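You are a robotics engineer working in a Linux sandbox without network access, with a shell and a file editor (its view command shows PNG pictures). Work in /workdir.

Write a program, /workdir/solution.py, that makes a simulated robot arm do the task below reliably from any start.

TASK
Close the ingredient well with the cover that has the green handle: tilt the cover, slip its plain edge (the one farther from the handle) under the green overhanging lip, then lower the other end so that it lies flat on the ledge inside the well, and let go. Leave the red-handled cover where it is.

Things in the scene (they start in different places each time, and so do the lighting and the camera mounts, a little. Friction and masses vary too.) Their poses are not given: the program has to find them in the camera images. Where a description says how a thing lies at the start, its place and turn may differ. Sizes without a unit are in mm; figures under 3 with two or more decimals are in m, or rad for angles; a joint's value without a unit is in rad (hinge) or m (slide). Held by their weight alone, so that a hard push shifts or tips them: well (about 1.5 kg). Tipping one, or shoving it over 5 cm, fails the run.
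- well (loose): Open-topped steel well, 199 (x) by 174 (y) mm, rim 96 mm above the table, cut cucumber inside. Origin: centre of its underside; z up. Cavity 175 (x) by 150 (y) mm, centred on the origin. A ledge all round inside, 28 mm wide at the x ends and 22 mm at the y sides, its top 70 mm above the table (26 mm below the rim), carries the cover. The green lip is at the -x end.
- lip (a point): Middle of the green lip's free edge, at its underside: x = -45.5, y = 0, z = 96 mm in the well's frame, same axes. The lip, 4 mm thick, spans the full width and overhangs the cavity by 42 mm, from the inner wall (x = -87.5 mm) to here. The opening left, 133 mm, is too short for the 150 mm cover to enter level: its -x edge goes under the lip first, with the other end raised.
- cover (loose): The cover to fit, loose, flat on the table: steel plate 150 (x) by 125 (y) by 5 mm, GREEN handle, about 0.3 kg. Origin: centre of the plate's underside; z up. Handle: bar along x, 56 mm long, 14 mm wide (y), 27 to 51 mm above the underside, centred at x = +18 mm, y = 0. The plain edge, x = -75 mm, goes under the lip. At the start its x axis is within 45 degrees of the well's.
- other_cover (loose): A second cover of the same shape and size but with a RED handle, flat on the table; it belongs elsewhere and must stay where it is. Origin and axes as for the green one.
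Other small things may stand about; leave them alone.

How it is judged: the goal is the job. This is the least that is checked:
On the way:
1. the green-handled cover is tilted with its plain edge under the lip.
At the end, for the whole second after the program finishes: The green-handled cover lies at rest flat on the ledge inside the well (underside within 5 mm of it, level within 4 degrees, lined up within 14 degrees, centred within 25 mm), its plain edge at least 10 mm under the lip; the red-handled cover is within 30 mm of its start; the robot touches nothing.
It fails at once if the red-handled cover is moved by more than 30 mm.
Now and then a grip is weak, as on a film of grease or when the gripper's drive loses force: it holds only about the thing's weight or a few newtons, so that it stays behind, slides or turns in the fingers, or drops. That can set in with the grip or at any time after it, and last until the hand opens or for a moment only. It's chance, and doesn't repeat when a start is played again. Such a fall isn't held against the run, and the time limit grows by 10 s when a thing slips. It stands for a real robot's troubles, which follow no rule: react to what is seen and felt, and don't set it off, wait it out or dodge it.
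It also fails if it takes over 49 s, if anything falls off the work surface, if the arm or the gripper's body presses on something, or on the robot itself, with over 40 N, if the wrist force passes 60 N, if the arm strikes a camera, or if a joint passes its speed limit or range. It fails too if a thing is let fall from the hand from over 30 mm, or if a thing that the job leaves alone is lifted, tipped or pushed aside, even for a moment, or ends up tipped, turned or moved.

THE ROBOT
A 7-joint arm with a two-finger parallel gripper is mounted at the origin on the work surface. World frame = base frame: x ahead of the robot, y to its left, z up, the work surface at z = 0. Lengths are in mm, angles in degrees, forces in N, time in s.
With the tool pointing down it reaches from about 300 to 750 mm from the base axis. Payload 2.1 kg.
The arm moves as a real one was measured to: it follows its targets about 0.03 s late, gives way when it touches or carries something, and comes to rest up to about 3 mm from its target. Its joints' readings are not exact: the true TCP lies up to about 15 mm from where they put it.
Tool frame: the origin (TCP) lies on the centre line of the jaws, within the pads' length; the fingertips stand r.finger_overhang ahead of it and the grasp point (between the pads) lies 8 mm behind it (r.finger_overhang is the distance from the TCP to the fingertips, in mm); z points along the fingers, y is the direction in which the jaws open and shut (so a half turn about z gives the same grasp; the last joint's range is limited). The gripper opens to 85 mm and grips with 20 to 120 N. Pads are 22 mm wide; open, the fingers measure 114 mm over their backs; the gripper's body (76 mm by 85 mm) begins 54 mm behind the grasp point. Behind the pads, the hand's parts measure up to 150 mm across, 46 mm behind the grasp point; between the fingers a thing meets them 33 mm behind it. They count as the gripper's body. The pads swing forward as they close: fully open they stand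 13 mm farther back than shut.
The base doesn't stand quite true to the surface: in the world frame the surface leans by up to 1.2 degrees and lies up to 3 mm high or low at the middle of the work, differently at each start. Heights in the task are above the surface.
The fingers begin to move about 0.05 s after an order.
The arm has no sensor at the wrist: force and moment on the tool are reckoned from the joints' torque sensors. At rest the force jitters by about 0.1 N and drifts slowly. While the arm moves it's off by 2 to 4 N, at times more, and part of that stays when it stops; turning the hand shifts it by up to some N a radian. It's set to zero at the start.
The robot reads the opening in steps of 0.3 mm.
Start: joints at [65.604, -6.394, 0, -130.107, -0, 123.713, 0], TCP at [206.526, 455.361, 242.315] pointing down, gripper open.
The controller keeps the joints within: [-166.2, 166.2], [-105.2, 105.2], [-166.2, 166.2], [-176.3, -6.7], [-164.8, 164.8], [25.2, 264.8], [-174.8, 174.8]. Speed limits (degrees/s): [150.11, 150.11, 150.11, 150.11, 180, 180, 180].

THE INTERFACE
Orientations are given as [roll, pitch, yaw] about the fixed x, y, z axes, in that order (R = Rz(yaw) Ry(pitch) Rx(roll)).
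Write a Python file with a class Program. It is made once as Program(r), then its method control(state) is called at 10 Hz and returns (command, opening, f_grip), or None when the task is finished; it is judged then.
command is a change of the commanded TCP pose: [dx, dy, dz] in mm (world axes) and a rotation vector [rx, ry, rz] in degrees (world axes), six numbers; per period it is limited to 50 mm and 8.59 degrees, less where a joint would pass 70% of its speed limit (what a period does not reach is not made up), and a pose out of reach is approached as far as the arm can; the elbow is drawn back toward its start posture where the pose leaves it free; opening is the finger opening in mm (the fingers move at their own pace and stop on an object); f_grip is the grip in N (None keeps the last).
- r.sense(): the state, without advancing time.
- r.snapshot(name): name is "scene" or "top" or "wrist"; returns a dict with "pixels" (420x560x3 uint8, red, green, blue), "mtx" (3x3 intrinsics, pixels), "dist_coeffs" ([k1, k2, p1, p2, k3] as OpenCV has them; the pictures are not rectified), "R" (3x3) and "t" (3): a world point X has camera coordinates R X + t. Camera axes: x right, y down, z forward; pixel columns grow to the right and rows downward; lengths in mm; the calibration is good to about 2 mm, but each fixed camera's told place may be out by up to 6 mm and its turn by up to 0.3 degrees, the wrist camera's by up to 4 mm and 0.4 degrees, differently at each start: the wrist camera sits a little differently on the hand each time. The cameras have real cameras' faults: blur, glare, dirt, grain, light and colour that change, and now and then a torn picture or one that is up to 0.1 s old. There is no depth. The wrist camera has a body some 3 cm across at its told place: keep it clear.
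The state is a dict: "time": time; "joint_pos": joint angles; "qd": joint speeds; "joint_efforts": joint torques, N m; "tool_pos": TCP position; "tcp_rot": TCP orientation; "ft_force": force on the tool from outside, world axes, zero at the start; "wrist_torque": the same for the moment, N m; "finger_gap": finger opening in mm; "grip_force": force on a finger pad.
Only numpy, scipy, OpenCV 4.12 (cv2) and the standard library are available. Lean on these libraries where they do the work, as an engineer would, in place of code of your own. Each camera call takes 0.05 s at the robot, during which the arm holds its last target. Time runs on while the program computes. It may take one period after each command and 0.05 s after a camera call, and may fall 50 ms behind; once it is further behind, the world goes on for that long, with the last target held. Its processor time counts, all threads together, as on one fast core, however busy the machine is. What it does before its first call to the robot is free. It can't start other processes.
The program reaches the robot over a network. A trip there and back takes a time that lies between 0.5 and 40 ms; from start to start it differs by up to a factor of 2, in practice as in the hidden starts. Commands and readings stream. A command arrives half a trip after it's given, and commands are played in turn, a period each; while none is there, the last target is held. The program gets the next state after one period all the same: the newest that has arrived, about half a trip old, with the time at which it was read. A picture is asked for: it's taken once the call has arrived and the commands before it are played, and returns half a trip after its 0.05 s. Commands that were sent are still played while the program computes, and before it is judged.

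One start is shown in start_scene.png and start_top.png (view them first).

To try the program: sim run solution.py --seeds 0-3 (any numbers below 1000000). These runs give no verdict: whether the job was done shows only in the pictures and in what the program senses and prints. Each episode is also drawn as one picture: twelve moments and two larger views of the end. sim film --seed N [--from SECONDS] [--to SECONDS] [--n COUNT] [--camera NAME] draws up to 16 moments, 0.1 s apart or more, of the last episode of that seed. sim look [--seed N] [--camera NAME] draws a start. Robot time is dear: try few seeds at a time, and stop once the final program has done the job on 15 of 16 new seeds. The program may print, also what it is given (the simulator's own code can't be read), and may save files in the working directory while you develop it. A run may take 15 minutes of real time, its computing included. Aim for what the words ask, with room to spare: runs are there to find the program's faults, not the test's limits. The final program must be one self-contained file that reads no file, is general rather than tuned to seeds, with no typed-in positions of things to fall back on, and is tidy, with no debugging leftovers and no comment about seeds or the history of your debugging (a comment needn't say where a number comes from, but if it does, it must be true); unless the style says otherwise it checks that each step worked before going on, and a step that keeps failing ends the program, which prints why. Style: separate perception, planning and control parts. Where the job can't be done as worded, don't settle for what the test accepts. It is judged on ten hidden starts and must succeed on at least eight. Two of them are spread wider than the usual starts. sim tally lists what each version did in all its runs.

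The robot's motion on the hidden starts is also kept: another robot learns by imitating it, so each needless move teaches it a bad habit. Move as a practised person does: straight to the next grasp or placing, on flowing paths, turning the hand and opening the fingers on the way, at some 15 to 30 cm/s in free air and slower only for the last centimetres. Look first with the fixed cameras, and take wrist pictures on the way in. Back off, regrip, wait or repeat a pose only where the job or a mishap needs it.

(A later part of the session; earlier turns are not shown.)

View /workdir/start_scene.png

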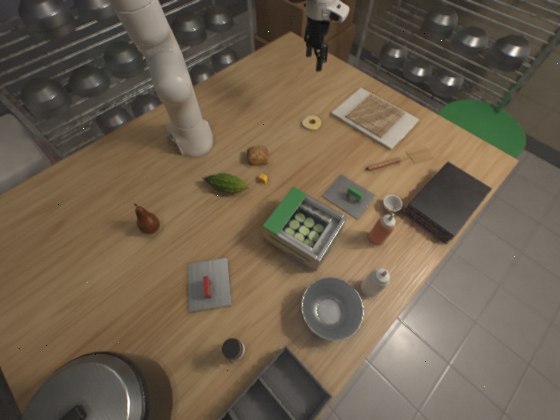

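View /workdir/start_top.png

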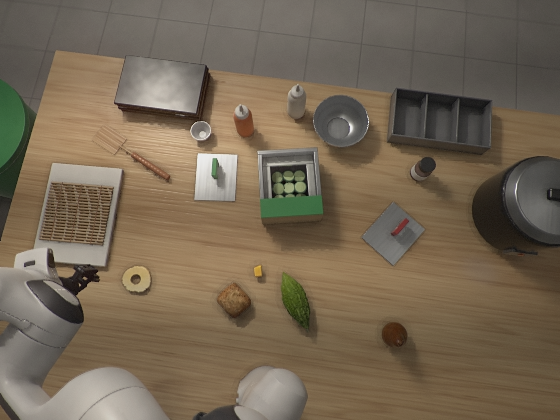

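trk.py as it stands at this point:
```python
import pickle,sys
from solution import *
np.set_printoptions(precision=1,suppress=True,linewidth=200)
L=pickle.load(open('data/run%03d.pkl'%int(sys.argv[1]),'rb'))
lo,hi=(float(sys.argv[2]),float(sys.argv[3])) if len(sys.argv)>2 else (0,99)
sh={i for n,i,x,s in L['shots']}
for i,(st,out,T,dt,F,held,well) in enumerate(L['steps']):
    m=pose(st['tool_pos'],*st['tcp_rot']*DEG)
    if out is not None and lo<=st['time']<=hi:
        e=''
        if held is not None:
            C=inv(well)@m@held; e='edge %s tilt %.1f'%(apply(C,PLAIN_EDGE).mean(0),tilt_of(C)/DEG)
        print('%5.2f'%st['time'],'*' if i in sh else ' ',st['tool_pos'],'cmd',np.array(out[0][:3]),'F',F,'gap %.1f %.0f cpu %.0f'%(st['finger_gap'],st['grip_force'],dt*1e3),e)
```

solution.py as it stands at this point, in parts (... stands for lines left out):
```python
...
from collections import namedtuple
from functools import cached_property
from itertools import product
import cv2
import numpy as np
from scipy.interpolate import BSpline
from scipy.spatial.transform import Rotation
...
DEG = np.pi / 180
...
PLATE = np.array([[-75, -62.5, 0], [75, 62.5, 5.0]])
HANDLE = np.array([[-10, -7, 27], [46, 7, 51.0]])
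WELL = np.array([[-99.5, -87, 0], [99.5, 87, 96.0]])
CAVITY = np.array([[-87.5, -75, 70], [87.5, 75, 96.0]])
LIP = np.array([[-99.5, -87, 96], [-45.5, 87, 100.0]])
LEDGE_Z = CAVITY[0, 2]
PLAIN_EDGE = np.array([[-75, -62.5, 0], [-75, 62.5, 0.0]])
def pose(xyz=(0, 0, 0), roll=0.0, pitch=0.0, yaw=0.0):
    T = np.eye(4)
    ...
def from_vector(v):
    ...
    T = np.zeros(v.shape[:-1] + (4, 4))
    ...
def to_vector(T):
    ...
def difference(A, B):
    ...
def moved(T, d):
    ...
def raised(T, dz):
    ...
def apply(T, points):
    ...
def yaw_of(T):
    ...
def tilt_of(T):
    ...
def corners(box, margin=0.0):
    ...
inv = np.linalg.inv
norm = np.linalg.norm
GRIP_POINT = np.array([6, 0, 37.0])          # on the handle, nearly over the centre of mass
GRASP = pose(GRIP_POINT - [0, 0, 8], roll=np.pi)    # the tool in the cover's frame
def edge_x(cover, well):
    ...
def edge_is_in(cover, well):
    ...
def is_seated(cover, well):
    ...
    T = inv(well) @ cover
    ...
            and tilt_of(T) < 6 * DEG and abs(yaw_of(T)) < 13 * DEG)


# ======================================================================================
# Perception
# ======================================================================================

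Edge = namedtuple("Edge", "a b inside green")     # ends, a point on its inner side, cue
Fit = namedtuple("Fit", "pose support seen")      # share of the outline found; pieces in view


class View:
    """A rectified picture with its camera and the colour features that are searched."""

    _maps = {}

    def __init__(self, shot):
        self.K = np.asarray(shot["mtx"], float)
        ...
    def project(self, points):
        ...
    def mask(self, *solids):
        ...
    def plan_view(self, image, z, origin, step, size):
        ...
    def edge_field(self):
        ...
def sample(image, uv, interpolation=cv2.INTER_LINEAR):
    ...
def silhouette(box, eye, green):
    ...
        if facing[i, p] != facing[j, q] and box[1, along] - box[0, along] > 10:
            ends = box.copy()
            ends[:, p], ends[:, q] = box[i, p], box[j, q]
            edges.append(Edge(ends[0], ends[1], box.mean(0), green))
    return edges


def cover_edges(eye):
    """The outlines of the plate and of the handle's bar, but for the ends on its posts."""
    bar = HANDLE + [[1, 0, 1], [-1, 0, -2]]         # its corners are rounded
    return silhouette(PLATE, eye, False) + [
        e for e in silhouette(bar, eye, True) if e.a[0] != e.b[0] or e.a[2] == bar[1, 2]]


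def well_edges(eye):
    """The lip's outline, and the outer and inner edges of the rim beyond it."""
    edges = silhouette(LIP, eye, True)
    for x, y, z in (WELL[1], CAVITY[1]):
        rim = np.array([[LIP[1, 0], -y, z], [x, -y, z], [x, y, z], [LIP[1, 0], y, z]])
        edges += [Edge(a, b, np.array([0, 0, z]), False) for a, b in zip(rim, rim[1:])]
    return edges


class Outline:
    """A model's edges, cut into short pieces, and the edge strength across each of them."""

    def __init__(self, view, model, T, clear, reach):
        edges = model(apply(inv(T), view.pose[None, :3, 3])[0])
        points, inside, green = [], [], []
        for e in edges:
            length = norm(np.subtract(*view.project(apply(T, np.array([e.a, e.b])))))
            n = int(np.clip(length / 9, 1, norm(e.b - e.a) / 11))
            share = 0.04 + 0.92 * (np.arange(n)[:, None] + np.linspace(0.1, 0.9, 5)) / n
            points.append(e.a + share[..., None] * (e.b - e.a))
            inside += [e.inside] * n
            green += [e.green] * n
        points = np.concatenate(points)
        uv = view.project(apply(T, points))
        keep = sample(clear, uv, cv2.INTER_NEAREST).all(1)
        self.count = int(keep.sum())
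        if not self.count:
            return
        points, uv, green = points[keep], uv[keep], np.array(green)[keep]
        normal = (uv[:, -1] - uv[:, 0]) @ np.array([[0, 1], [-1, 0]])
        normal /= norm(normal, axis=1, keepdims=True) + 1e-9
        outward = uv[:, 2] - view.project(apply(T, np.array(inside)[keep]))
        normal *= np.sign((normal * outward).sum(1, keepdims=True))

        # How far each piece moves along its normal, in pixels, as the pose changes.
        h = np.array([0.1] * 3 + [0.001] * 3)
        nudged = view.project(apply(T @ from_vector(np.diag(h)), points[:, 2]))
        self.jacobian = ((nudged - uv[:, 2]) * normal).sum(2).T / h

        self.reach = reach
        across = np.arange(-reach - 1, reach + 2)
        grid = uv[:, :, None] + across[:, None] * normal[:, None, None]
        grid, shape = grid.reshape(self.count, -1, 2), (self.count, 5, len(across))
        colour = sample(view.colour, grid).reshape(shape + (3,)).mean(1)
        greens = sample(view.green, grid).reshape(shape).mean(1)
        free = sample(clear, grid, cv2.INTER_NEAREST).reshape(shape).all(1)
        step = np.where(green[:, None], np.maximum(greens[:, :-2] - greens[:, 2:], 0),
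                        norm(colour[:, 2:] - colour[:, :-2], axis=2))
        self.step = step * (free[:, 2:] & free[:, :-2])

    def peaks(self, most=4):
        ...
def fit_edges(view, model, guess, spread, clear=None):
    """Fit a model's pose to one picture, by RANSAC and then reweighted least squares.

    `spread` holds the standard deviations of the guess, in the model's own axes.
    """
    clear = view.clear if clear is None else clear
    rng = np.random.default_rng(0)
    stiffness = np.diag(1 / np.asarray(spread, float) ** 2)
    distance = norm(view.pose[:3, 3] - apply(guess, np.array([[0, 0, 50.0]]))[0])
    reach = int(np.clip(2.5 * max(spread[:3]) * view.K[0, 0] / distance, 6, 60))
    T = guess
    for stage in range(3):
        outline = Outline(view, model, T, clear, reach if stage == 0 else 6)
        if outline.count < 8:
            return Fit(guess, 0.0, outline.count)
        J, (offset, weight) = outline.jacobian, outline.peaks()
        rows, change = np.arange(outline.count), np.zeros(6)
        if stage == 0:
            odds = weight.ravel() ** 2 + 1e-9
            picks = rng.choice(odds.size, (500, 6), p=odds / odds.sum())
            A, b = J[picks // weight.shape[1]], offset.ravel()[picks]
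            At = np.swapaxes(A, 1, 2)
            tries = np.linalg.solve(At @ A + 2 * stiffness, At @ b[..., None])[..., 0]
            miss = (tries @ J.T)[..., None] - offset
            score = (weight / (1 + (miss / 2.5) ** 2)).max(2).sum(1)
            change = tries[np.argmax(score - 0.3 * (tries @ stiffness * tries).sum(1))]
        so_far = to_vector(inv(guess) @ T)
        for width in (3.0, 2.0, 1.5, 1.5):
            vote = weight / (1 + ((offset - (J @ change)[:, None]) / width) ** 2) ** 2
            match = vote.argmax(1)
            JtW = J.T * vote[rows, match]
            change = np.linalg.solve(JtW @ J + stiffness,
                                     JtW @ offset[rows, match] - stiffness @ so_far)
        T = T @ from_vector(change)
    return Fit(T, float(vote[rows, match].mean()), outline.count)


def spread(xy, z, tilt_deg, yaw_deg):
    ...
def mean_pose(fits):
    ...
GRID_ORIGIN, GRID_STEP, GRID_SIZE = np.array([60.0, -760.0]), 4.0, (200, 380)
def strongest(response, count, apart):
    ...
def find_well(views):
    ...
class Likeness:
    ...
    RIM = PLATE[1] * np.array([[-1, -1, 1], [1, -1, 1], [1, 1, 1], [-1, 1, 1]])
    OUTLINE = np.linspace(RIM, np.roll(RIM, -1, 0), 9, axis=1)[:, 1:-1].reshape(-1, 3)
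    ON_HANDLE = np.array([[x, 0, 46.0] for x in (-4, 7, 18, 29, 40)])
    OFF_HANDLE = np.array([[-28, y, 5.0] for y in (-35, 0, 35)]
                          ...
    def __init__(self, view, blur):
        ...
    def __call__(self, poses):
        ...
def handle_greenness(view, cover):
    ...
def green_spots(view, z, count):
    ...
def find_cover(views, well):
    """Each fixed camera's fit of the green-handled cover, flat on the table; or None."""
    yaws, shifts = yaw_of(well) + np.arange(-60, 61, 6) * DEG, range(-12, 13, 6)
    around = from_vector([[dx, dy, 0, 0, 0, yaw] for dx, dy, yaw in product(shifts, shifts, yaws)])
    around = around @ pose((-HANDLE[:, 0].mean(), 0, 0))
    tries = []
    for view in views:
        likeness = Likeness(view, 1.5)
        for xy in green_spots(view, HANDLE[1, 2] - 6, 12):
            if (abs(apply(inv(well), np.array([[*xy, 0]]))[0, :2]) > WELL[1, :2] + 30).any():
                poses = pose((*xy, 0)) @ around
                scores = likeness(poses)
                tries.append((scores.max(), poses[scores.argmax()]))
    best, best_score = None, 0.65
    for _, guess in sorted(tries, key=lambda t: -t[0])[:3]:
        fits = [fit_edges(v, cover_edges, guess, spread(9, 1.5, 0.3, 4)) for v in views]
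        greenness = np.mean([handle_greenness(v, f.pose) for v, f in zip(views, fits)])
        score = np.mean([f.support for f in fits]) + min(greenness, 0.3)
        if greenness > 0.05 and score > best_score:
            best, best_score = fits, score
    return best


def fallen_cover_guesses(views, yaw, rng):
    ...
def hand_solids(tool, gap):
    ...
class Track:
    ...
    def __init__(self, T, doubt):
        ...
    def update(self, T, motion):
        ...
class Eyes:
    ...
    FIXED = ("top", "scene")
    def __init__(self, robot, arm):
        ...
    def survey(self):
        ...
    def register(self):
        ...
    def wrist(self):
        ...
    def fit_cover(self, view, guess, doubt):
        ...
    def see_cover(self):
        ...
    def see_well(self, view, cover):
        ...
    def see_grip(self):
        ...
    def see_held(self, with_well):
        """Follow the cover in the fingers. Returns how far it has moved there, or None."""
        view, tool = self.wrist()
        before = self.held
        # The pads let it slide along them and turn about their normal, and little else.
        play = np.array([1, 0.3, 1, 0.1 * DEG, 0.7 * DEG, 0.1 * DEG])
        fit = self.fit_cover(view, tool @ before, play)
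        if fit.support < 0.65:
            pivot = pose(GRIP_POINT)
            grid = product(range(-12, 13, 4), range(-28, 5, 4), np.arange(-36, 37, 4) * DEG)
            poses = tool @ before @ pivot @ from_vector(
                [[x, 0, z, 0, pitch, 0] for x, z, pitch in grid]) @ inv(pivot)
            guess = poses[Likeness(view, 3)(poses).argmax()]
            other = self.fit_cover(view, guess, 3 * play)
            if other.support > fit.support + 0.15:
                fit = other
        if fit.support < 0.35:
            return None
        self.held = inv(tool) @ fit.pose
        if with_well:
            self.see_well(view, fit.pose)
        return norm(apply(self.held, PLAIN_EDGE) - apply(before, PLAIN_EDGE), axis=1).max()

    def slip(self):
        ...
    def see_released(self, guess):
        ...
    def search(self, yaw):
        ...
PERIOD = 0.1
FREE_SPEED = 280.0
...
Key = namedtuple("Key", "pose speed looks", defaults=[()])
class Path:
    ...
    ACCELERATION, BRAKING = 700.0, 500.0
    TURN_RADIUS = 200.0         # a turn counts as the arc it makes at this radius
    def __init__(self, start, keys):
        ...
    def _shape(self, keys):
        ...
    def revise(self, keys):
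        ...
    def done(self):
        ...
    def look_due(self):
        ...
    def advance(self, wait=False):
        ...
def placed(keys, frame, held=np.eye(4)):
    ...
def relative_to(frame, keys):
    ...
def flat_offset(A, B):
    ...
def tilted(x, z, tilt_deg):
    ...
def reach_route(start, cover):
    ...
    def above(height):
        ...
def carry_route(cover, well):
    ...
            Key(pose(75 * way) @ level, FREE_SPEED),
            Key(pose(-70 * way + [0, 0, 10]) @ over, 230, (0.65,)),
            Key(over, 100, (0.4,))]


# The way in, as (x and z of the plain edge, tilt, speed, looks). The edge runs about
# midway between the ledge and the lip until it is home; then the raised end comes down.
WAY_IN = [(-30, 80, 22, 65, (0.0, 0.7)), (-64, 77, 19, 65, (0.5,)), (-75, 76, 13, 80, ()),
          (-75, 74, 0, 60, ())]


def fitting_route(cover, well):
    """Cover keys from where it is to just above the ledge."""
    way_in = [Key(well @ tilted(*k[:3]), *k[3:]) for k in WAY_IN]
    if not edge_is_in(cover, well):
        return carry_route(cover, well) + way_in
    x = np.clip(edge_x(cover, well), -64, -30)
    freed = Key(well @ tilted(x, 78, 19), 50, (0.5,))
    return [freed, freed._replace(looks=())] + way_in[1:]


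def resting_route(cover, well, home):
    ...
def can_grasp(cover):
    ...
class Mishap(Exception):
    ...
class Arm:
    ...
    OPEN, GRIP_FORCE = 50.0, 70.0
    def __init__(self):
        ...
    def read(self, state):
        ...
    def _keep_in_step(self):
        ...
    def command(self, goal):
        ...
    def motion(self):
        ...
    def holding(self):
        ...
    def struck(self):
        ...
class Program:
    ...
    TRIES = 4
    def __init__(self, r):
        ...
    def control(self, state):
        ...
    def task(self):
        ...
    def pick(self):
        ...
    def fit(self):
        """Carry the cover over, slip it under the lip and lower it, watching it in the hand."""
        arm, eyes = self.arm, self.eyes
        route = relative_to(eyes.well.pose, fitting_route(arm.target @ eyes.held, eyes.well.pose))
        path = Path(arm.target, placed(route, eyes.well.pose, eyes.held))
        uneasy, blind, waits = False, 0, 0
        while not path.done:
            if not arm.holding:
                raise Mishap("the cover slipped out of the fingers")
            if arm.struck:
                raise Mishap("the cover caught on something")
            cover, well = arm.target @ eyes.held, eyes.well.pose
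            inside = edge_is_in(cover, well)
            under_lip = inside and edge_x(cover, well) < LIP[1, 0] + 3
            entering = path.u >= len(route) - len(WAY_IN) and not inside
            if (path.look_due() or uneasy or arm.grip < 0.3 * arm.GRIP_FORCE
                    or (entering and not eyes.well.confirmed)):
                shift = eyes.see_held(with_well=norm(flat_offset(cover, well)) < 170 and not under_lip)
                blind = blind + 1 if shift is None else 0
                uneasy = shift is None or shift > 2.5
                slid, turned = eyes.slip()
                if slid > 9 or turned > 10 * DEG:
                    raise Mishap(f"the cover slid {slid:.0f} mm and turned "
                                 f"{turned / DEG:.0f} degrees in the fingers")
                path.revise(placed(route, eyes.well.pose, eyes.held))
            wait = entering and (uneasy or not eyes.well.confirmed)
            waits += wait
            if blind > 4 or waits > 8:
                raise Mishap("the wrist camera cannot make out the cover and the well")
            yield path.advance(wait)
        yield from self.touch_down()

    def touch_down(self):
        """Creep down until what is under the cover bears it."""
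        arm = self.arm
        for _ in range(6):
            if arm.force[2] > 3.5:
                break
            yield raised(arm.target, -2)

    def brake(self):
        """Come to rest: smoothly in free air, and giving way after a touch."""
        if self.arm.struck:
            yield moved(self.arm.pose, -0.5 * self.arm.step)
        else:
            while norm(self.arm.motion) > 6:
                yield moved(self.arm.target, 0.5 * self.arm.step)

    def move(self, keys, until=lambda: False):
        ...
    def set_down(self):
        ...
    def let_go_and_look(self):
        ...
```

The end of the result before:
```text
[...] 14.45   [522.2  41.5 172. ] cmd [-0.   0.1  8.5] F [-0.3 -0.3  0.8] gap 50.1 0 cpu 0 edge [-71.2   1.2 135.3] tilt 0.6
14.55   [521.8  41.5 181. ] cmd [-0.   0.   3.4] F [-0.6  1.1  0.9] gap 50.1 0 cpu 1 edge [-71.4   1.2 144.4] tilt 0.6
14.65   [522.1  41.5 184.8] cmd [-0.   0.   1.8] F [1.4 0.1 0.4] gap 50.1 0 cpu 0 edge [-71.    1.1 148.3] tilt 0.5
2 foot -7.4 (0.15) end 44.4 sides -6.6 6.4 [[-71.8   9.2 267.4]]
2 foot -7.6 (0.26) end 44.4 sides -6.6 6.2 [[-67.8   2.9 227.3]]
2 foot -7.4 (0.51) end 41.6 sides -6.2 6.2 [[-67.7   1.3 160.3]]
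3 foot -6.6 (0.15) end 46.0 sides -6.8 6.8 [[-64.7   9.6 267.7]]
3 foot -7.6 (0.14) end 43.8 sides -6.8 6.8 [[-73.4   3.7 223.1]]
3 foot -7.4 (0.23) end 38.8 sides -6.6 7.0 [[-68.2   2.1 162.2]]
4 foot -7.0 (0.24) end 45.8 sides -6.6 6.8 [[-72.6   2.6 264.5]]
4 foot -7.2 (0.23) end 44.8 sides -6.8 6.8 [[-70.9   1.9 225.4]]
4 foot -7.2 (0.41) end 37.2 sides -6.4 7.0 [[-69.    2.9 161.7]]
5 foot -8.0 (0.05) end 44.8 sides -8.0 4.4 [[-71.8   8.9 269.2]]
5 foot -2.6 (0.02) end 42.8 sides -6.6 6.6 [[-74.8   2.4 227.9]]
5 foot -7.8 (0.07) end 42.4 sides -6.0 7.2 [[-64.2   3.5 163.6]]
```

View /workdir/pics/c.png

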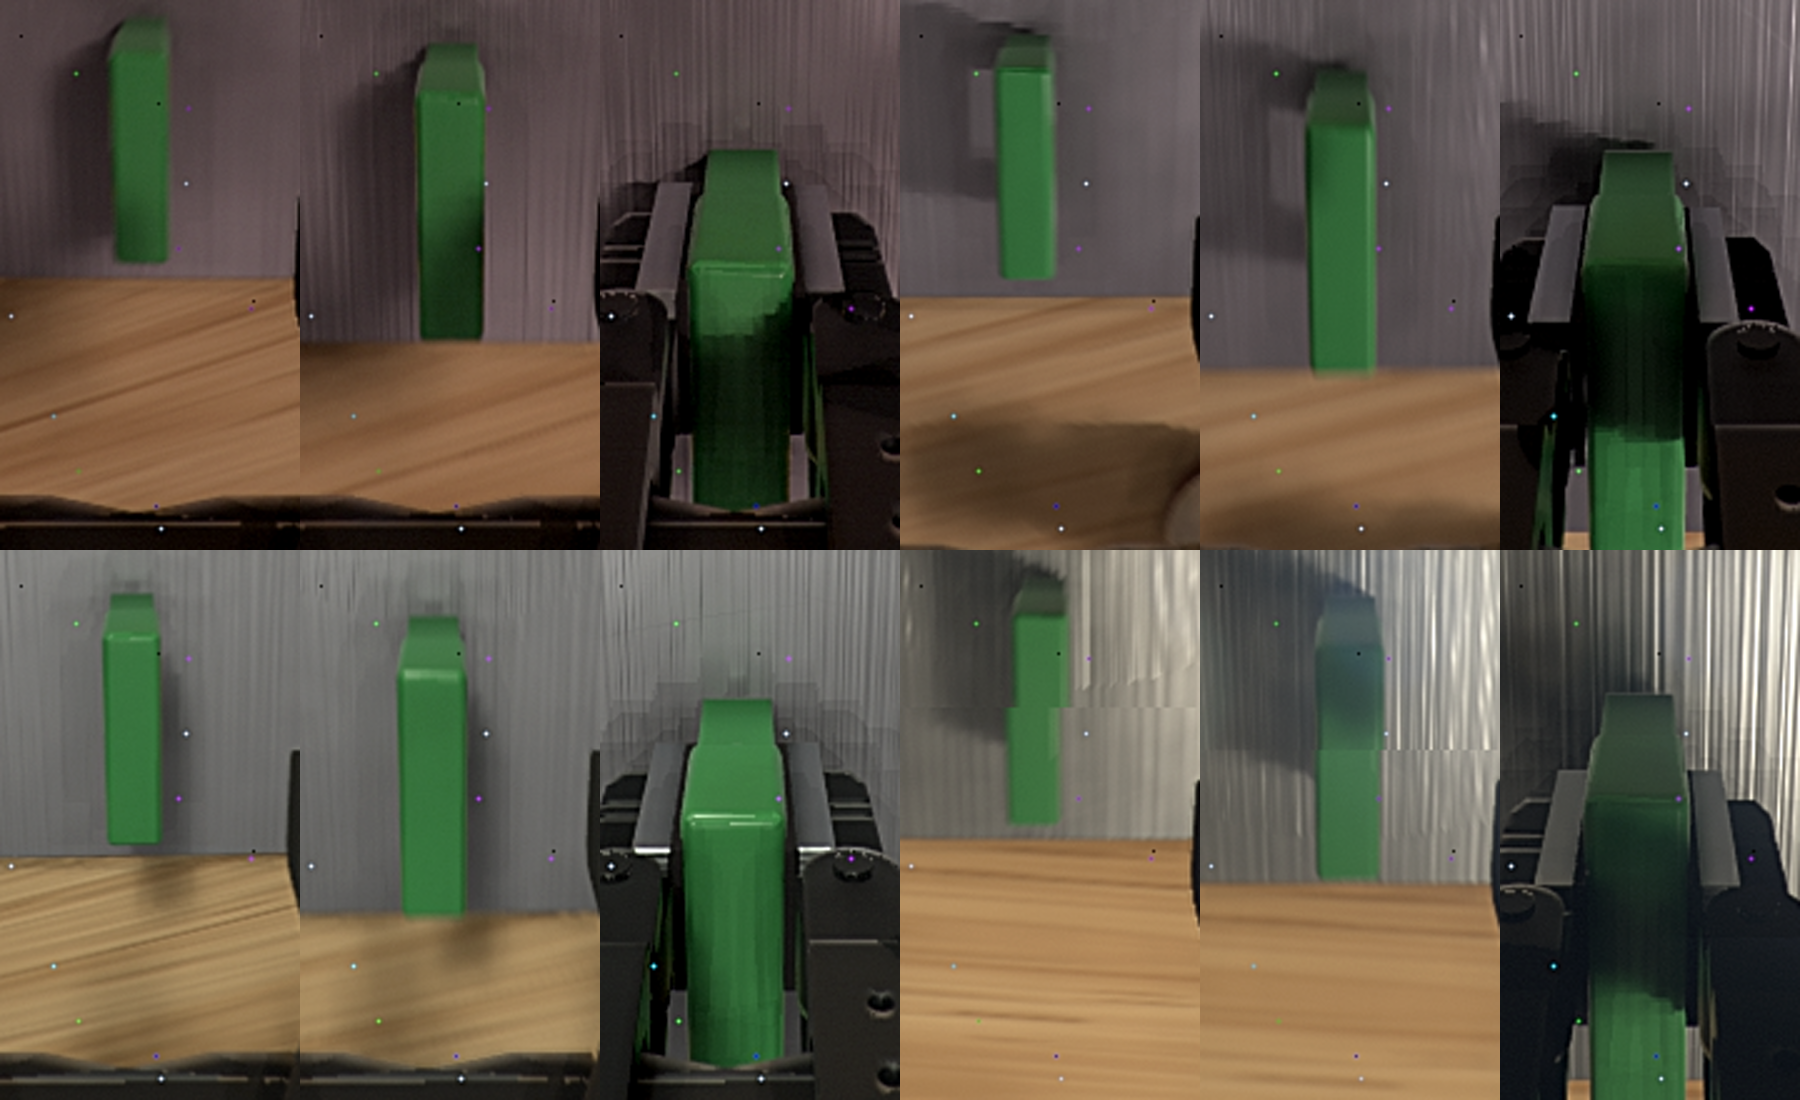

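```bash
cd /workdir; cat > ed.py <<'E'
s=open('solution.py').read()
def rep(a,b):
    global s
    assert s.count(a)==1,(s.count(a),a)
    s=s.replace(a,b)
def between(a,b,new):
    global s
    i=s.index(a); j=s.index(b,i); s=s[:i]+new+s[j:]
def save(): open('solution.py','w').write(s)
E
python3 - <<'E'
exec(open('ed.py').read())
between('Edge = namedtuple','class View','''# A model edge: its ends, a point on its inner side, whether that side is green, its weight.
Edge = namedtuple("Edge", "a b inside green weight", defaults=[1.0])
# A fitted pose, the share of the outline that was found, the pieces of outline in view,
# and the share found of the worst of the edges that run crosswise (along y).
Fit = namedtuple("Fit", "pose support seen crosswise")


''')
rep('''LEDGE_Z =''','''POST_FOOT = np.array([[-7.4, -5, 5], [-7.4, 5, 5.0]])      # of the handle's near post
LEDGE_Z =''')
between('def cover_edges','def well_edges','''def cover_edges(eye):
    """The outlines of the plate and the handle, whose short ends get extra weight."""
    bar = HANDLE + [[1, 0, 1], [-1, 0, -2]]         # its corners are rounded
    edges = silhouette(PLATE, eye, False)
    for e in silhouette(bar, eye, True):
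        if e.a[0] != e.b[0]:
            edges.append(e)
        elif e.a[2] == e.b[2] == bar[1, 2]:
            edges.append(e._replace(weight=3))
    if eye[0] < -0.15 * eye[2] and abs(eye[1]) < 0.2 * eye[2]:
        edges.append(Edge(*POST_FOOT, bar.mean(0), True, 5))
    return edges


''')
rep('''        points, inside, green = [], [], []
        for e in edges:''','''        points, owner = [], []
        for i, e in enumerate(edges):''')
rep('''            inside += [e.inside] * n
            green += [e.green] * n
''','''            owner += [i] * n
''')
rep('''        points, uv, green = points[keep], uv[keep], np.array(green)[keep]
''','''        points, uv, self.owner = points[keep], uv[keep], np.array(owner)[keep]
        a, b, inside, green, self.weight = (np.array(part)[self.owner] for part in zip(*edges))
        self.crosswise = np.unique(self.owner[a[:, 1] != b[:, 1]])
''')
rep("np.array(inside)[keep]","inside")
rep("return Fit(guess, 0.0, outline.count)","return Fit(guess, 0.0, outline.count, 0.0)")
rep('''        rows, change = np''','''        weight = weight * outline.weight[:, None]
        rows, change = np''')
rep("odds = weight.ravel() ** 2 + 1e-9","odds = (weight ** 2 / outline.weight[:, None]).ravel() + 1e-9")
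rep('''    return Fit(T, float(vote[rows, match].mean()), outline.count)
''','''    found = vote[rows, match] / outline.weight
    crosswise = min((found[outline.owner == i].mean() for i in outline.crosswise), default=0.0)
    return Fit(T, np.average(found, weights=outline.weight), outline.count, crosswise)
''')
between('''        if fit.support < 0.65:''','''        if fit.support < 0.35:''','''        if fit.crosswise < 0.4:
            pivot = pose(GRIP_POINT)
            others = [self.fit_cover(view, tool @ before @ pivot @ pose((0, 0, z), pitch=turn * DEG)
                                     @ inv(pivot), play * [4, 1, 4, 1, 5, 1])
                      for z, turn in product((0, -14), (-20, -7, 7, 20))]
            other = max(others, key=lambda f: f.support + 0.3 * f.crosswise)
            if other.crosswise > fit.crosswise + 0.15 and other.support > fit.support + 0.1:
                fit = other
''')
rep('''WAY_IN = [(-30, 80, 22, 65, (0.0, 0.7)), (-64, 77, 19, 65, (0.5,)), (-75, 76, 13, 80, ()),
          (-75, 74, 0, 60, ())]''','''WAY_IN = [(-30, 81, 22, 70, (0.0, 0.4)), (-64, 78.5, 19, 70, ()), (-75, 78, 13, 80, ()),
          (-75, 75, 0, 60, ())]''')
rep("Key(well @ tilted(x, 78, 19), 50, (0.5,))","Key(well @ tilted(x, 79, 19), 60, (0.5,))")
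rep('''            if (path.look_due() or uneasy or arm.grip < 0.3 * arm.GRIP_FORCE
                    or (entering and not eyes.well.confirmed)):
                shift = eyes.see_held(with_well=norm(flat_offset(cover, well)) < 170 and not under_lip)
''','''            wanted = path.look_due() or uneasy or arm.grip < 0.75 * arm.GRIP_FORCE
            if (wanted and not under_lip) or (entering and not eyes.well.confirmed):
                shift = eyes.see_held(with_well=norm(flat_offset(cover, well)) < 170)
''')
rep('''            yield moved(self.arm.pose, -0.5 * self.arm.step)
''','''            for _ in range(2):
                yield moved(self.arm.target, 0.6 * difference(self.arm.pose, self.arm.target))
''')
rep("for _ in range(6):\n            if arm.force","for _ in range(7):\n            if arm.force")
save()
E
cat > replay.py <<'E'
import pickle,sys,time
from solution import *
import solution
np.set_printoptions(precision=1,suppress=True,linewidth=200)
mount=pose([ -75.907,-2.525,-131.486],*np.array([-17.124,-.0137,-90.0176])*DEG)
last=[]
fe=solution.fit_edges
def f2(*a):
    f=fe(*a); last.append(f); return f
solution.fit_edges=f2
for r in map(int,sys.argv[1:]):
    L=pickle.load(open('data/run%03d.pkl'%r,'rb')); print('run',r)
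    class R: 
        def snapshot(s,n): return x
    arm=Arm(); e=Eyes(R(),arm); e.mount=mount; first=True
    for k,(n,i,x,st) in enumerate(L['shots'][3:],3):
        arm.read(st); S=L['steps'][i]; e.well=Track(S[6],2); e.well.sightings=1; last.clear(); t=time.process_time()
        f=[f for f in L['fits'] if f[0]==k and f[1]=='cover_edges']
        if n!='wrist' or not f: continue
        if st['finger_gap']<20:
            if first: e.cover=Track(f[0][2],2); e.see_grip(); first=False; print(' grip %.2f %.2f'%(last[0].support,last[0].crosswise))
            else:
                d=e.see_held(False); print('  %.2f'%st['time'],d and round(d,1),to_vector(inv(e.gripped@pose(GRIP_POINT))@e.held@pose(GRIP_POINT))*[1,1,1,57,57,57],' '.join('%.2f/%.2f'%(f.support,f.crosswise) for f in last),'%.0f ms'%(1e3*(time.process_time()-t)))
        else: first=True
    ok=e.see_released(f[0][2]); T=inv(e.well.pose)@e.cover.pose; print(' end',ok,to_vector(T)*[1,1,1,57,57,57],'%.2f/%.2f'%(last[-1].support,last[-1].crosswise))
E
python3 replay.py 2 3 4 5
```

```text
run 2
 grip 0.93 0.86
  4.92 0.2 [ 0.1 -0.1 -0.  -0.   0.1  0. ] 0.92/0.84 24 ms
  6.59 0.3 [-0.1  0.  -0.1 -0.   0.2 -0. ] 0.87/0.80 23 ms
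  7.05 0.3 [ 0.3  0.1 -0.   0.   0.3 -0. ] 0.90/0.81 24 ms
  7.41 0.1 [ 0.2  0.  -0.1  0.   0.2 -0. ] 0.85/0.78 23 ms
  7.87 0.3 [ 0.4  0.1 -0.1  0.   0.5 -0. ] 0.75/0.00 0.22/0.33 0.76/0.00 0.76/0.00 0.45/0.01 0.27/0.36 0.77/0.00 0.75/0.00 0.64/0.00 90 ms
  8.22 0.2 [ 0.5  0.1 -0.2  0.   0.6 -0. ] 0.74/0.00 0.20/0.00 0.67/0.00 0.66/0.00 0.11/0.01 0.17/0.00 0.72/0.00 0.64/0.00 0.29/0.51 89 ms
 end True [ 0.2  1.6 68.5  0.1  1.8 -0.1] 0.71/0.19
run 3
 grip 0.97 0.97
  6.33 0.1 [-0.1  0.  -0.1  0.  -0.   0. ] 0.94/0.89 34 ms
  7.78 0.2 [-0.   0.   0.2  0.  -0.2 -0. ] 0.83/0.78 34 ms
  8.14 0.3 [ 0.2  0.   0.2  0.  -0.3  0. ] 0.84/0.78 34 ms
  8.50 0.2 [-0.  -0.   0.4 -0.  -0.5  0. ] 0.66/0.78 33 ms
  8.97 0.3 [ 0.2  0.   0.1  0.  -0.1  0. ] 0.77/0.00 0.27/0.45 0.78/0.00 0.77/0.00 0.56/0.01 0.24/0.44 0.79/0.00 0.75/0.00 0.38/0.51 143 ms
  9.43 0.0 [ 0.3 -0.   0.   0.   0.   0.1] 0.87/0.00 0.14/0.00 0.84/0.00 0.84/0.00 0.49/0.05 0.17/0.00 0.85/0.00 0.82/0.00 0.33/0.67 134 ms
 end True [ 0.1  0.2 68.8  0.3  0.9 -0. ] 0.93/0.93
run 4
 grip 0.96 0.97
  6.42 0.1 [-0.1  0.  -0.   0.   0.  -0. ] 0.95/0.97 25 ms
  8.18 0.3 [ 0.2 -0.  -0.   0.   0.3  0. ] 0.80/0.81 25 ms
  8.63 0.2 [ 0.2 -0.  -0.   0.   0.4  0. ] 0.59/0.61 25 ms
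  8.99 0.4 [-0.   0.  -0.2  0.   0.2  0. ] 0.66/0.69 25 ms
  9.45 0.7 [ 0.2  0.  -0.1  0.   0.6  0. ] 0.58/0.00 0.32/0.70 0.65/0.00 0.64/0.00 0.26/0.01 0.28/0.69 0.68/0.00 0.60/0.00 0.36/0.22 142 ms
  9.81 0.1 [ 0.3  0.1 -0.2  0.   0.8  0.1] 0.60/0.00 0.24/0.00 0.60/0.00 0.58/0.00 0.19/0.01 0.09/0.00 0.62/0.00 0.56/0.00 0.25/0.00 130 ms
 end True [ 4.2  1.5 67.6  0.1  1.2 -0.1] 0.72/0.53
run 5
 grip 0.90 0.87
  4.34 0.3 [ 0.1  0.1  0.1  0.  -0.1 -0.1] 0.89/0.86 21 ms
  6.01 2.9 [ 1.1 -0.5 -1.6 -0.  -0.6 -0. ] 0.61/0.89 24 ms
  6.17 1.1 [ 0.6 -0.3 -2.2 -0.  -1.  -0.1] 0.60/0.66 25 ms
  6.53 0.3 [ 0.8 -0.4 -1.9 -0.  -1.  -0. ] 0.65/0.71 25 ms
  6.89 0.5 [ 0.8 -0.4 -2.3 -0.  -1.1 -0. ] 0.50/0.61 23 ms
  7.06 0.6 [ 0.5 -0.2 -2.6 -0.  -1.3 -0. ] 0.47/0.51 26 ms
 grip 0.79 0.74
  11.58 0.3 [-0.   0.1  0.1  0.   0.1  0. ] 0.78/0.76 26 ms
  12.25 0.1 [ 0.   0.1 -0.   0.   0.2  0. ] 0.72/0.00 0.08/0.00 0.74/0.00 0.74/0.00 0.23/0.01 0.10/0.00 0.75/0.00 0.72/0.00 0.33/0.00 123 ms
 end True [ 4.2  2.  68.9  0.9  0.8 -0.2] 0.86/0.86
```

```bash
cd /workdir; python3 - <<'E'
exec(open('ed.py').read())
rep("n = int(np.clip(length / 9, 1, norm(e.b - e.a) / 11))","n = max(int(min(length / 9, norm(e.b - e.a) / 11)), 1)")
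between('''        if fit.crosswise < 0.4:''','''        if fit.support < 0.35:''','''        starts = [(0, 0)]
        if fit.crosswise < 0.4:
            starts += product((0, -14), (-20, -7, 7, 20))
        pivot = tool @ before @ pose(GRIP_POINT)
        others = [self.fit_cover(view, pivot @ pose((0, 0, z), pitch=turn * DEG) @ pose(-GRIP_POINT),
                                 play * [4, 2, 4, 1, 5, 1]) for z, turn in starts]
        other = max(others, key=lambda f: f.support + 0.3 * f.crosswise)
        if other.support > fit.support + 0.1 and other.crosswise > max(fit.crosswise - 0.1, 0.3):
            fit = other
''')
save()
E
python3 replay.py 2 3 4 5
```

```text
run 2
 grip 0.94 0.86
  4.92 0.2 [ 0.1 -0.1 -0.  -0.   0.1  0. ] 0.93/0.84 0.93/0.84 51 ms
  6.59 0.2 [-0.   0.   0.  -0.   0.2 -0. ] 0.87/0.78 0.87/0.78 52 ms
  7.05 0.2 [ 0.2  0.1 -0.1  0.   0.3 -0. ] 0.90/0.78 0.90/0.79 50 ms
  7.41 0.1 [ 0.2  0.  -0.1  0.   0.3 -0. ] 0.87/0.77 0.87/0.77 35 ms
  7.87 0.4 [ 0.3  0.1 -0.1  0.   0.5 -0. ] 0.81/0.99 0.83/0.99 32 ms
  8.22 0.2 [ 0.4  0.  -0.2  0.   0.6 -0. ] 0.77/0.98 0.80/0.98 32 ms
 end True [-1.   1.6 68.8  0.1  2.7 -0.1] 0.70/0.31
run 3
 grip 0.97 0.94
  6.33 0.1 [-0.1  0.  -0.   0.  -0.   0. ] 0.94/0.89 0.94/0.89 35 ms
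  7.78 0.2 [-0.   0.   0.3  0.  -0.3 -0. ] 0.82/0.74 0.83/0.75 35 ms
  8.14 0.3 [ 0.2  0.   0.5  0.  -0.4  0. ] 0.80/0.59 0.80/0.60 34 ms
  8.50 0.5 [-0.1 -0.   0.2 -0.  -0.5  0. ] 0.64/0.55 0.64/0.57 33 ms
  8.97 0.6 [-0.2  0.   0.2  0.  -0.1  0. ] 0.79/0.86 0.80/0.86 32 ms
  9.43 0.3 [ 0.1 -0.   0.1  0.   0.   0.1] 0.85/0.80 0.85/0.80 30 ms
 end True [-0.7  0.2 69.2  0.3  0.3 -0. ] 0.77/0.19
run 4
 grip 0.95 0.95
  6.42 0.1 [-0.1  0.   0.   0.  -0.  -0. ] 0.94/0.92 0.94/0.93 27 ms
  8.18 0.3 [ 0.2 -0.   0.1  0.   0.2  0. ] 0.79/0.79 0.79/0.79 27 ms
  8.63 0.2 [0.3 0.  0.  0.  0.3 0. ] 0.50/0.07 0.50/0.08 0.09/0.00 0.51/0.08 0.51/0.08 0.49/0.00 0.05/0.01 0.51/0.06 0.51/0.07 0.51/0.08 108 ms
  8.99 29.5 [ 8.5  1.2  0.4  0.  19.7  0. ] 0.56/0.03 0.56/0.03 0.06/0.00 0.56/0.03 0.67/0.40 0.62/0.01 0.07/0.02 0.56/0.03 0.57/0.02 0.62/0.01 115 ms
  9.45 28.6 [ 1.5  0.1 -0.9 -0.   1.7  0. ] 0.15/0.01 0.57/0.76 0.55/0.00 0.51/0.69 0.44/0.13 0.41/0.03 0.66/0.76 0.33/0.73 0.30/0.01 0.23/0.00 107 ms
  9.81 0.3 [ 1.3  0.2 -0.7 -0.   1.6  0.1] 0.66/0.81 0.66/0.81 30 ms
 end True [ 3.2  1.5 68.4  0.1  0.9  0. ] 0.58/0.35
run 5
 grip 0.84 0.49
  4.34 0.3 [ 0.1  0.1  0.2  0.  -0.1 -0.1] 0.79/0.23 0.79/0.22 0.09/0.01 0.79/0.21 0.80/0.25 0.54/0.00 0.04/0.00 0.79/0.23 0.79/0.27 0.54/0.00 175 ms
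  6.01 6.6 [ 0.7  0.6 -5.1  0.  -1.  -0.1] 0.55/0.09 0.78/0.63 0.31/0.00 0.78/0.62 0.78/0.65 0.28/0.32 0.11/0.00 0.78/0.65 0.77/0.68 0.42/0.00 173 ms
  6.17 0.2 [ 0.3  0.6 -4.6  0.  -1.4 -0.1] 0.73/0.75 0.74/0.75 45 ms
  6.53 0.4 [ 0.4  0.4 -4.3 -0.  -1.3 -0.1] 0.63/0.52 0.63/0.46 43 ms
  6.89 1.0 [ 0.2  0.6 -4.7  0.  -1.7 -0.1] 0.57/0.58 0.58/0.58 43 ms
  7.06 0.2 [ 0.   0.6 -4.5  0.  -1.9 -0.1] 0.59/0.50 0.59/0.49 43 ms
 grip 0.80 0.74
  11.58 0.4 [-0.   0.1  0.2  0.   0.1  0. ] 0.79/0.76 0.78/0.76 42 ms
  12.25 0.1 [0.2 0.1 0.  0.  0.2 0. ] 0.74/0.79 0.75/0.79 39 ms
 end True [ 3.8  2.  69.3  1.   0.5 -0.1] 0.71/0.10
```

```bash
cd /workdir; python3 show.py 4 5.9 9.6
```

View /workdir/pics/s.png

```text
6.06 wrist cover 1 [-0.5  0.7 -1.4  0.1 -0.2  0.2] 0.96 29
6.42 wrist cover 1 [-0.1  0.  -0.   0.   0.  -0. ] 0.95 29
8.18 wrist cover 1 [ 0.  -0.  -0.   0.   0.3  0. ] 0.80 29
8.18 wrist well_ 1 [-3.3 12.1 -0.9 -0.1 -0.2  1.2] 0.63 35
8.63 wrist cover 2 [-0.  -0.   0.  -0.   0.1  0. ] 0.59 29
8.63 wrist well_ 1 [ 1.  -0.9 -2.1  0.  -0.1  0.3] 0.88 25
8.99 wrist cover 1 [-0.1  0.  -0.2  0.  -0.1 -0. ] 0.66 29
8.99 wrist well_ 1 [ 1.5  3.1 -6.2 -0.  -0.2  0.2] 0.70 34
9.45 wrist cover 2 [0.  0.  0.2 0.  0.4 0. ] 0.58 16
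9.45 wrist well_ 1 [-2.2 -0.7  0.4 -0.5  0.3 -0.2] 0.67 47
```

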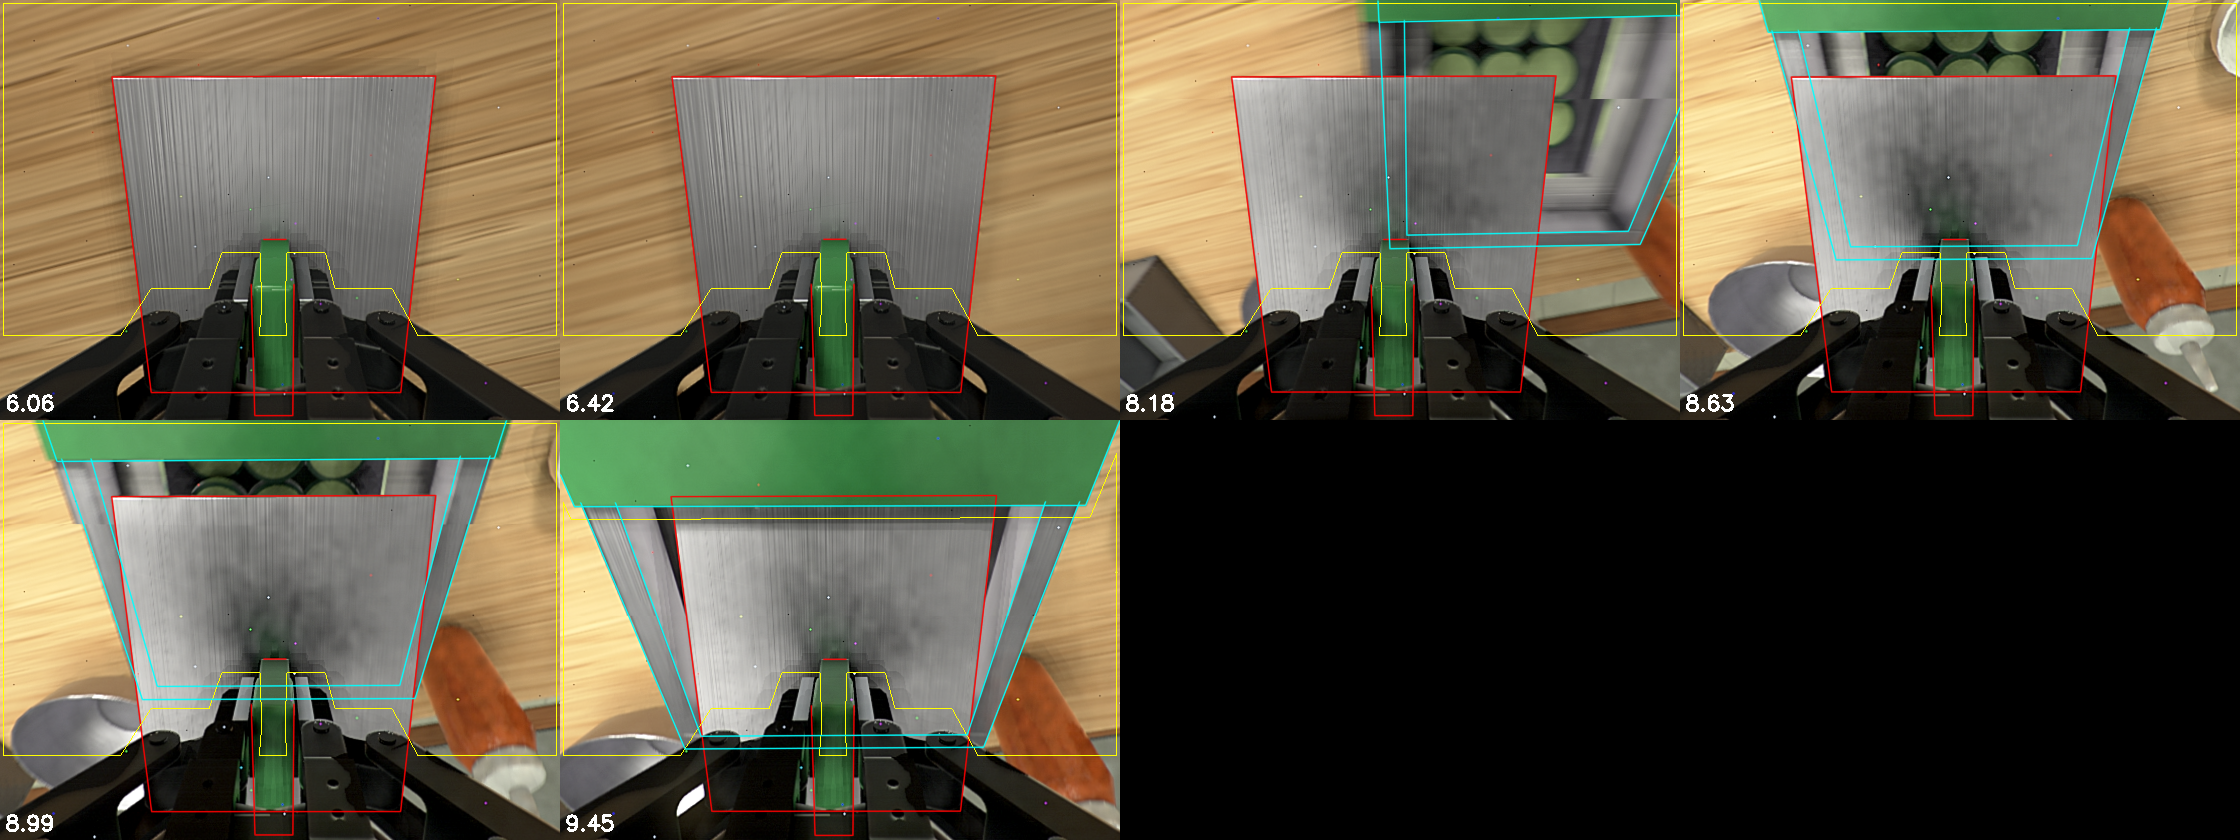

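```bash
cd /workdir; python3 - <<'E'
exec(open('ed.py').read())
rep("edges.append(Edge(*POST_FOOT, bar.mean(0), True, 5))","edges.append(Edge(*POST_FOOT, bar.mean(0), False, 5))     # the plate may mirror its green")
between('''        other = max(others''','''        if fit.support < 0.35:''','''
        def merit(f):
            d = to_vector(inv(pivot) @ f.pose @ pose(GRIP_POINT))
            return f.support + 0.15 * f.crosswise - 0.008 * abs(d[0]) - 0.004 * abs(d[4]) / DEG

        other = max(others, key=merit)
        if merit(other) > merit(fit) + 0.1:
            fit = other
''')
save()
E
python3 replay.py 2 3 4 5
```

```text
run 2
 grip 0.94 0.86
  4.92 0.2 [ 0.1 -0.1 -0.  -0.   0.1  0. ] 0.93/0.84 0.93/0.84 36 ms
  6.59 0.2 [-0.   0.   0.  -0.   0.2 -0. ] 0.87/0.78 0.87/0.78 35 ms
  7.05 0.2 [ 0.2  0.1 -0.1  0.   0.3 -0. ] 0.90/0.78 0.90/0.79 47 ms
  7.41 0.1 [ 0.2  0.  -0.1  0.   0.3 -0. ] 0.86/0.77 0.86/0.77 55 ms
  7.87 0.4 [ 0.3  0.1 -0.1  0.   0.5 -0. ] 0.82/0.99 0.83/0.99 40 ms
  8.22 0.2 [ 0.4  0.  -0.2  0.   0.6 -0. ] 0.77/0.98 0.80/0.98 33 ms
 end True [-1.   1.6 68.8  0.1  2.7 -0.1] 0.70/0.31
run 3
 grip 0.96 0.92
  6.33 0.1 [-0.1  0.  -0.   0.  -0.   0. ] 0.94/0.89 0.94/0.89 38 ms
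  7.78 0.1 [-0.1  0.   0.   0.  -0.2  0. ] 0.73/0.57 0.73/0.56 37 ms
  8.14 0.3 [ 0.1 -0.   0.1 -0.  -0.3  0. ] 0.72/0.30 0.69/0.44 0.07/0.00 0.70/0.28 0.71/0.33 0.46/0.00 0.08/0.00 0.68/0.43 0.67/0.48 0.46/0.00 124 ms
  8.50 0.2 [-0.1 -0.   0.1 -0.  -0.4  0. ] 0.61/0.45 0.61/0.44 38 ms
  8.97 0.8 [-0.4  0.   0.1 -0.  -0.   0.1] 0.82/0.97 0.83/0.97 35 ms
  9.43 0.1 [-0.4  0.   0.1 -0.   0.1  0.1] 0.90/0.97 0.91/0.97 34 ms
 end True [-0.7  0.2 69.2  0.3  0.4 -0. ] 0.77/0.18
run 4
 grip 0.94 0.93
  6.42 0.1 [-0.1  0.   0.   0.  -0.  -0. ] 0.93/0.88 0.93/0.89 30 ms
  8.18 0.3 [ 0.2 -0.   0.   0.   0.2  0. ] 0.79/0.79 0.80/0.79 31 ms
  8.63 0.4 [-0.  -0.  -0.4  0.   0.3  0.1] 0.59/0.61 0.59/0.61 31 ms
  8.99 0.2 [-0.2  0.  -0.5  0.   0.3  0.1] 0.68/0.70 0.69/0.70 38 ms
  9.45 1.1 [ 0.7  0.  -0.2  0.   0.7  0.1] 0.63/0.78 0.68/0.78 35 ms
  9.81 0.1 [ 0.8  0.1 -0.4  0.   0.8  0.1] 0.66/0.83 0.67/0.82 31 ms
 end True [ 3.2  1.5 68.4  0.1  0.9  0. ] 0.59/0.38
run 5
 grip 0.89 0.83
  4.34 0.3 [ 0.1  0.1  0.   0.  -0.1 -0.1] 0.86/0.68 0.86/0.67 29 ms
  6.01 7.0 [ 0.1  0.5 -4.5  0.  -1.8 -0.1] 0.72/0.55 0.81/0.76 31 ms
  6.17 0.2 [-0.   0.5 -4.3  0.  -1.9 -0.1] 0.75/0.76 0.75/0.76 30 ms
  6.53 0.4 [ 0.3  0.4 -4.2 -0.  -1.7 -0.1] 0.66/0.54 0.65/0.60 31 ms
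  6.89 0.9 [ 0.   0.5 -4.6  0.  -2.  -0.2] 0.59/0.60 0.60/0.60 32 ms
  7.06 0.2 [-0.1  0.6 -4.5  0.  -2.1 -0.2] 0.60/0.49 0.60/0.49 29 ms
 grip 0.80 0.73
  11.58 0.3 [-0.1  0.1  0.2  0.   0.1  0. ] 0.79/0.75 0.79/0.75 30 ms
  12.25 0.2 [0.2 0.1 0.  0.  0.2 0. ] 0.76/0.89 0.77/0.89 29 ms
 end True [ 3.7  2.  69.3  1.   0.5 -0.1] 0.71/0.12
```

```bash
cd /workdir; cat solution.py rec.py > dev.py; sim run dev.py --seeds 6-13 | grep -v -e drawn -e printed
```

```text
seed 6: ran (11.46 s, 0.54 s of it while the program computed)
  peaks (forces smoothed over 0.04 s; joint_speed as a share of its limit): {'wrist_N': 4.96, 'joint_speed': 0.36}
    Done: the cover lies on the ledge, under the lip.
    run006.pkl final [ 1.4  0.9 68.2] tilt 0.4 yaw -0.1 sup 0.59 shots 13 force margin 8.4
seed 7: ran (13.05 s, 0.44 s of it while the program computed)
  peaks (forces smoothed over 0.04 s; joint_speed as a share of its limit): {'wrist_N': 5.56, 'joint_speed': 0.3}
    Done: the cover lies on the ledge, under the lip.
    run007.pkl final [ 1.   0.5 67.4] tilt 1.4 yaw -0.1 sup 0.68 shots 13 force margin 7.9
seed 8: ran (12.32 s, 0.82 s of it while the program computed)
  peaks (forces smoothed over 0.04 s; joint_speed as a share of its limit): {'wrist_N': 5.65, 'joint_speed': 0.25}
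    Done: the cover lies on the ledge, under the lip.
    run008.pkl final [ 0.7  0.3 67.7] tilt 0.4 yaw 0.0 sup 0.73 shots 13 force margin 7.5
seed 9: ran (15.36 s, 0.75 s of it while the program computed)
  peaks (forces smoothed over 0.04 s; joint_speed as a share of its limit): {'wrist_N': 5.67, 'joint_speed': 0.26}
    Mishap: the cover slid 29 mm and turned 0 degrees in the fingers.
    Done: the cover lies on the ledge, under the lip.
    run011.pkl final [ 1.1 -0.2 69.1] tilt 0.5 yaw -0.0 sup 0.68 shots 20 force margin 6.2
seed 10: ran (15.27 s, 0.68 s of it while the program computed)
  peaks (forces smoothed over 0.04 s; joint_speed as a share of its limit): {'wrist_N': 6.13, 'joint_speed': 0.42}
    Done: the cover lies on the ledge, under the lip.
    run012.pkl final [ 0.5  0.8 67.3] tilt 0.3 yaw -0.0 sup 0.63 shots 37 force margin 8.2
seed 11: ran (11.62 s, 0.31 s of it while the program computed)
  peaks (forces smoothed over 0.04 s; joint_speed as a share of its limit): {'wrist_N': 6.39, 'joint_speed': 0.3}
    Done: the cover lies on the ledge, under the lip.
    run010.pkl final [ 0.7  0.9 68.3] tilt 0.6 yaw -0.0 sup 0.74 shots 13 force margin 7.4
seed 12: ran (12.02 s, 0.64 s of it while the program computed)
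  peaks (forces smoothed over 0.04 s; joint_speed as a share of its limit): {'wrist_N': 6.75, 'joint_speed': 0.23}
    Done: the cover lies on the ledge, under the lip.
    run009.pkl final [ 0.   1.  68.3] tilt 0.6 yaw 0.3 sup 0.77 shots 14 force margin 8.2
seed 13: ran (13.02 s, 0.49 s of it while the program computed)
  peaks (forces smoothed over 0.04 s; joint_speed as a share of its limit): {'wrist_N': 6.65, 'joint_speed': 0.29}
    Done: the cover lies on the ledge, under the lip.
    run013.pkl final [-0.4  0.4 68.9] tilt 0.6 yaw -0.0 sup 0.76 shots 13 force margin 8.5
8 run
```

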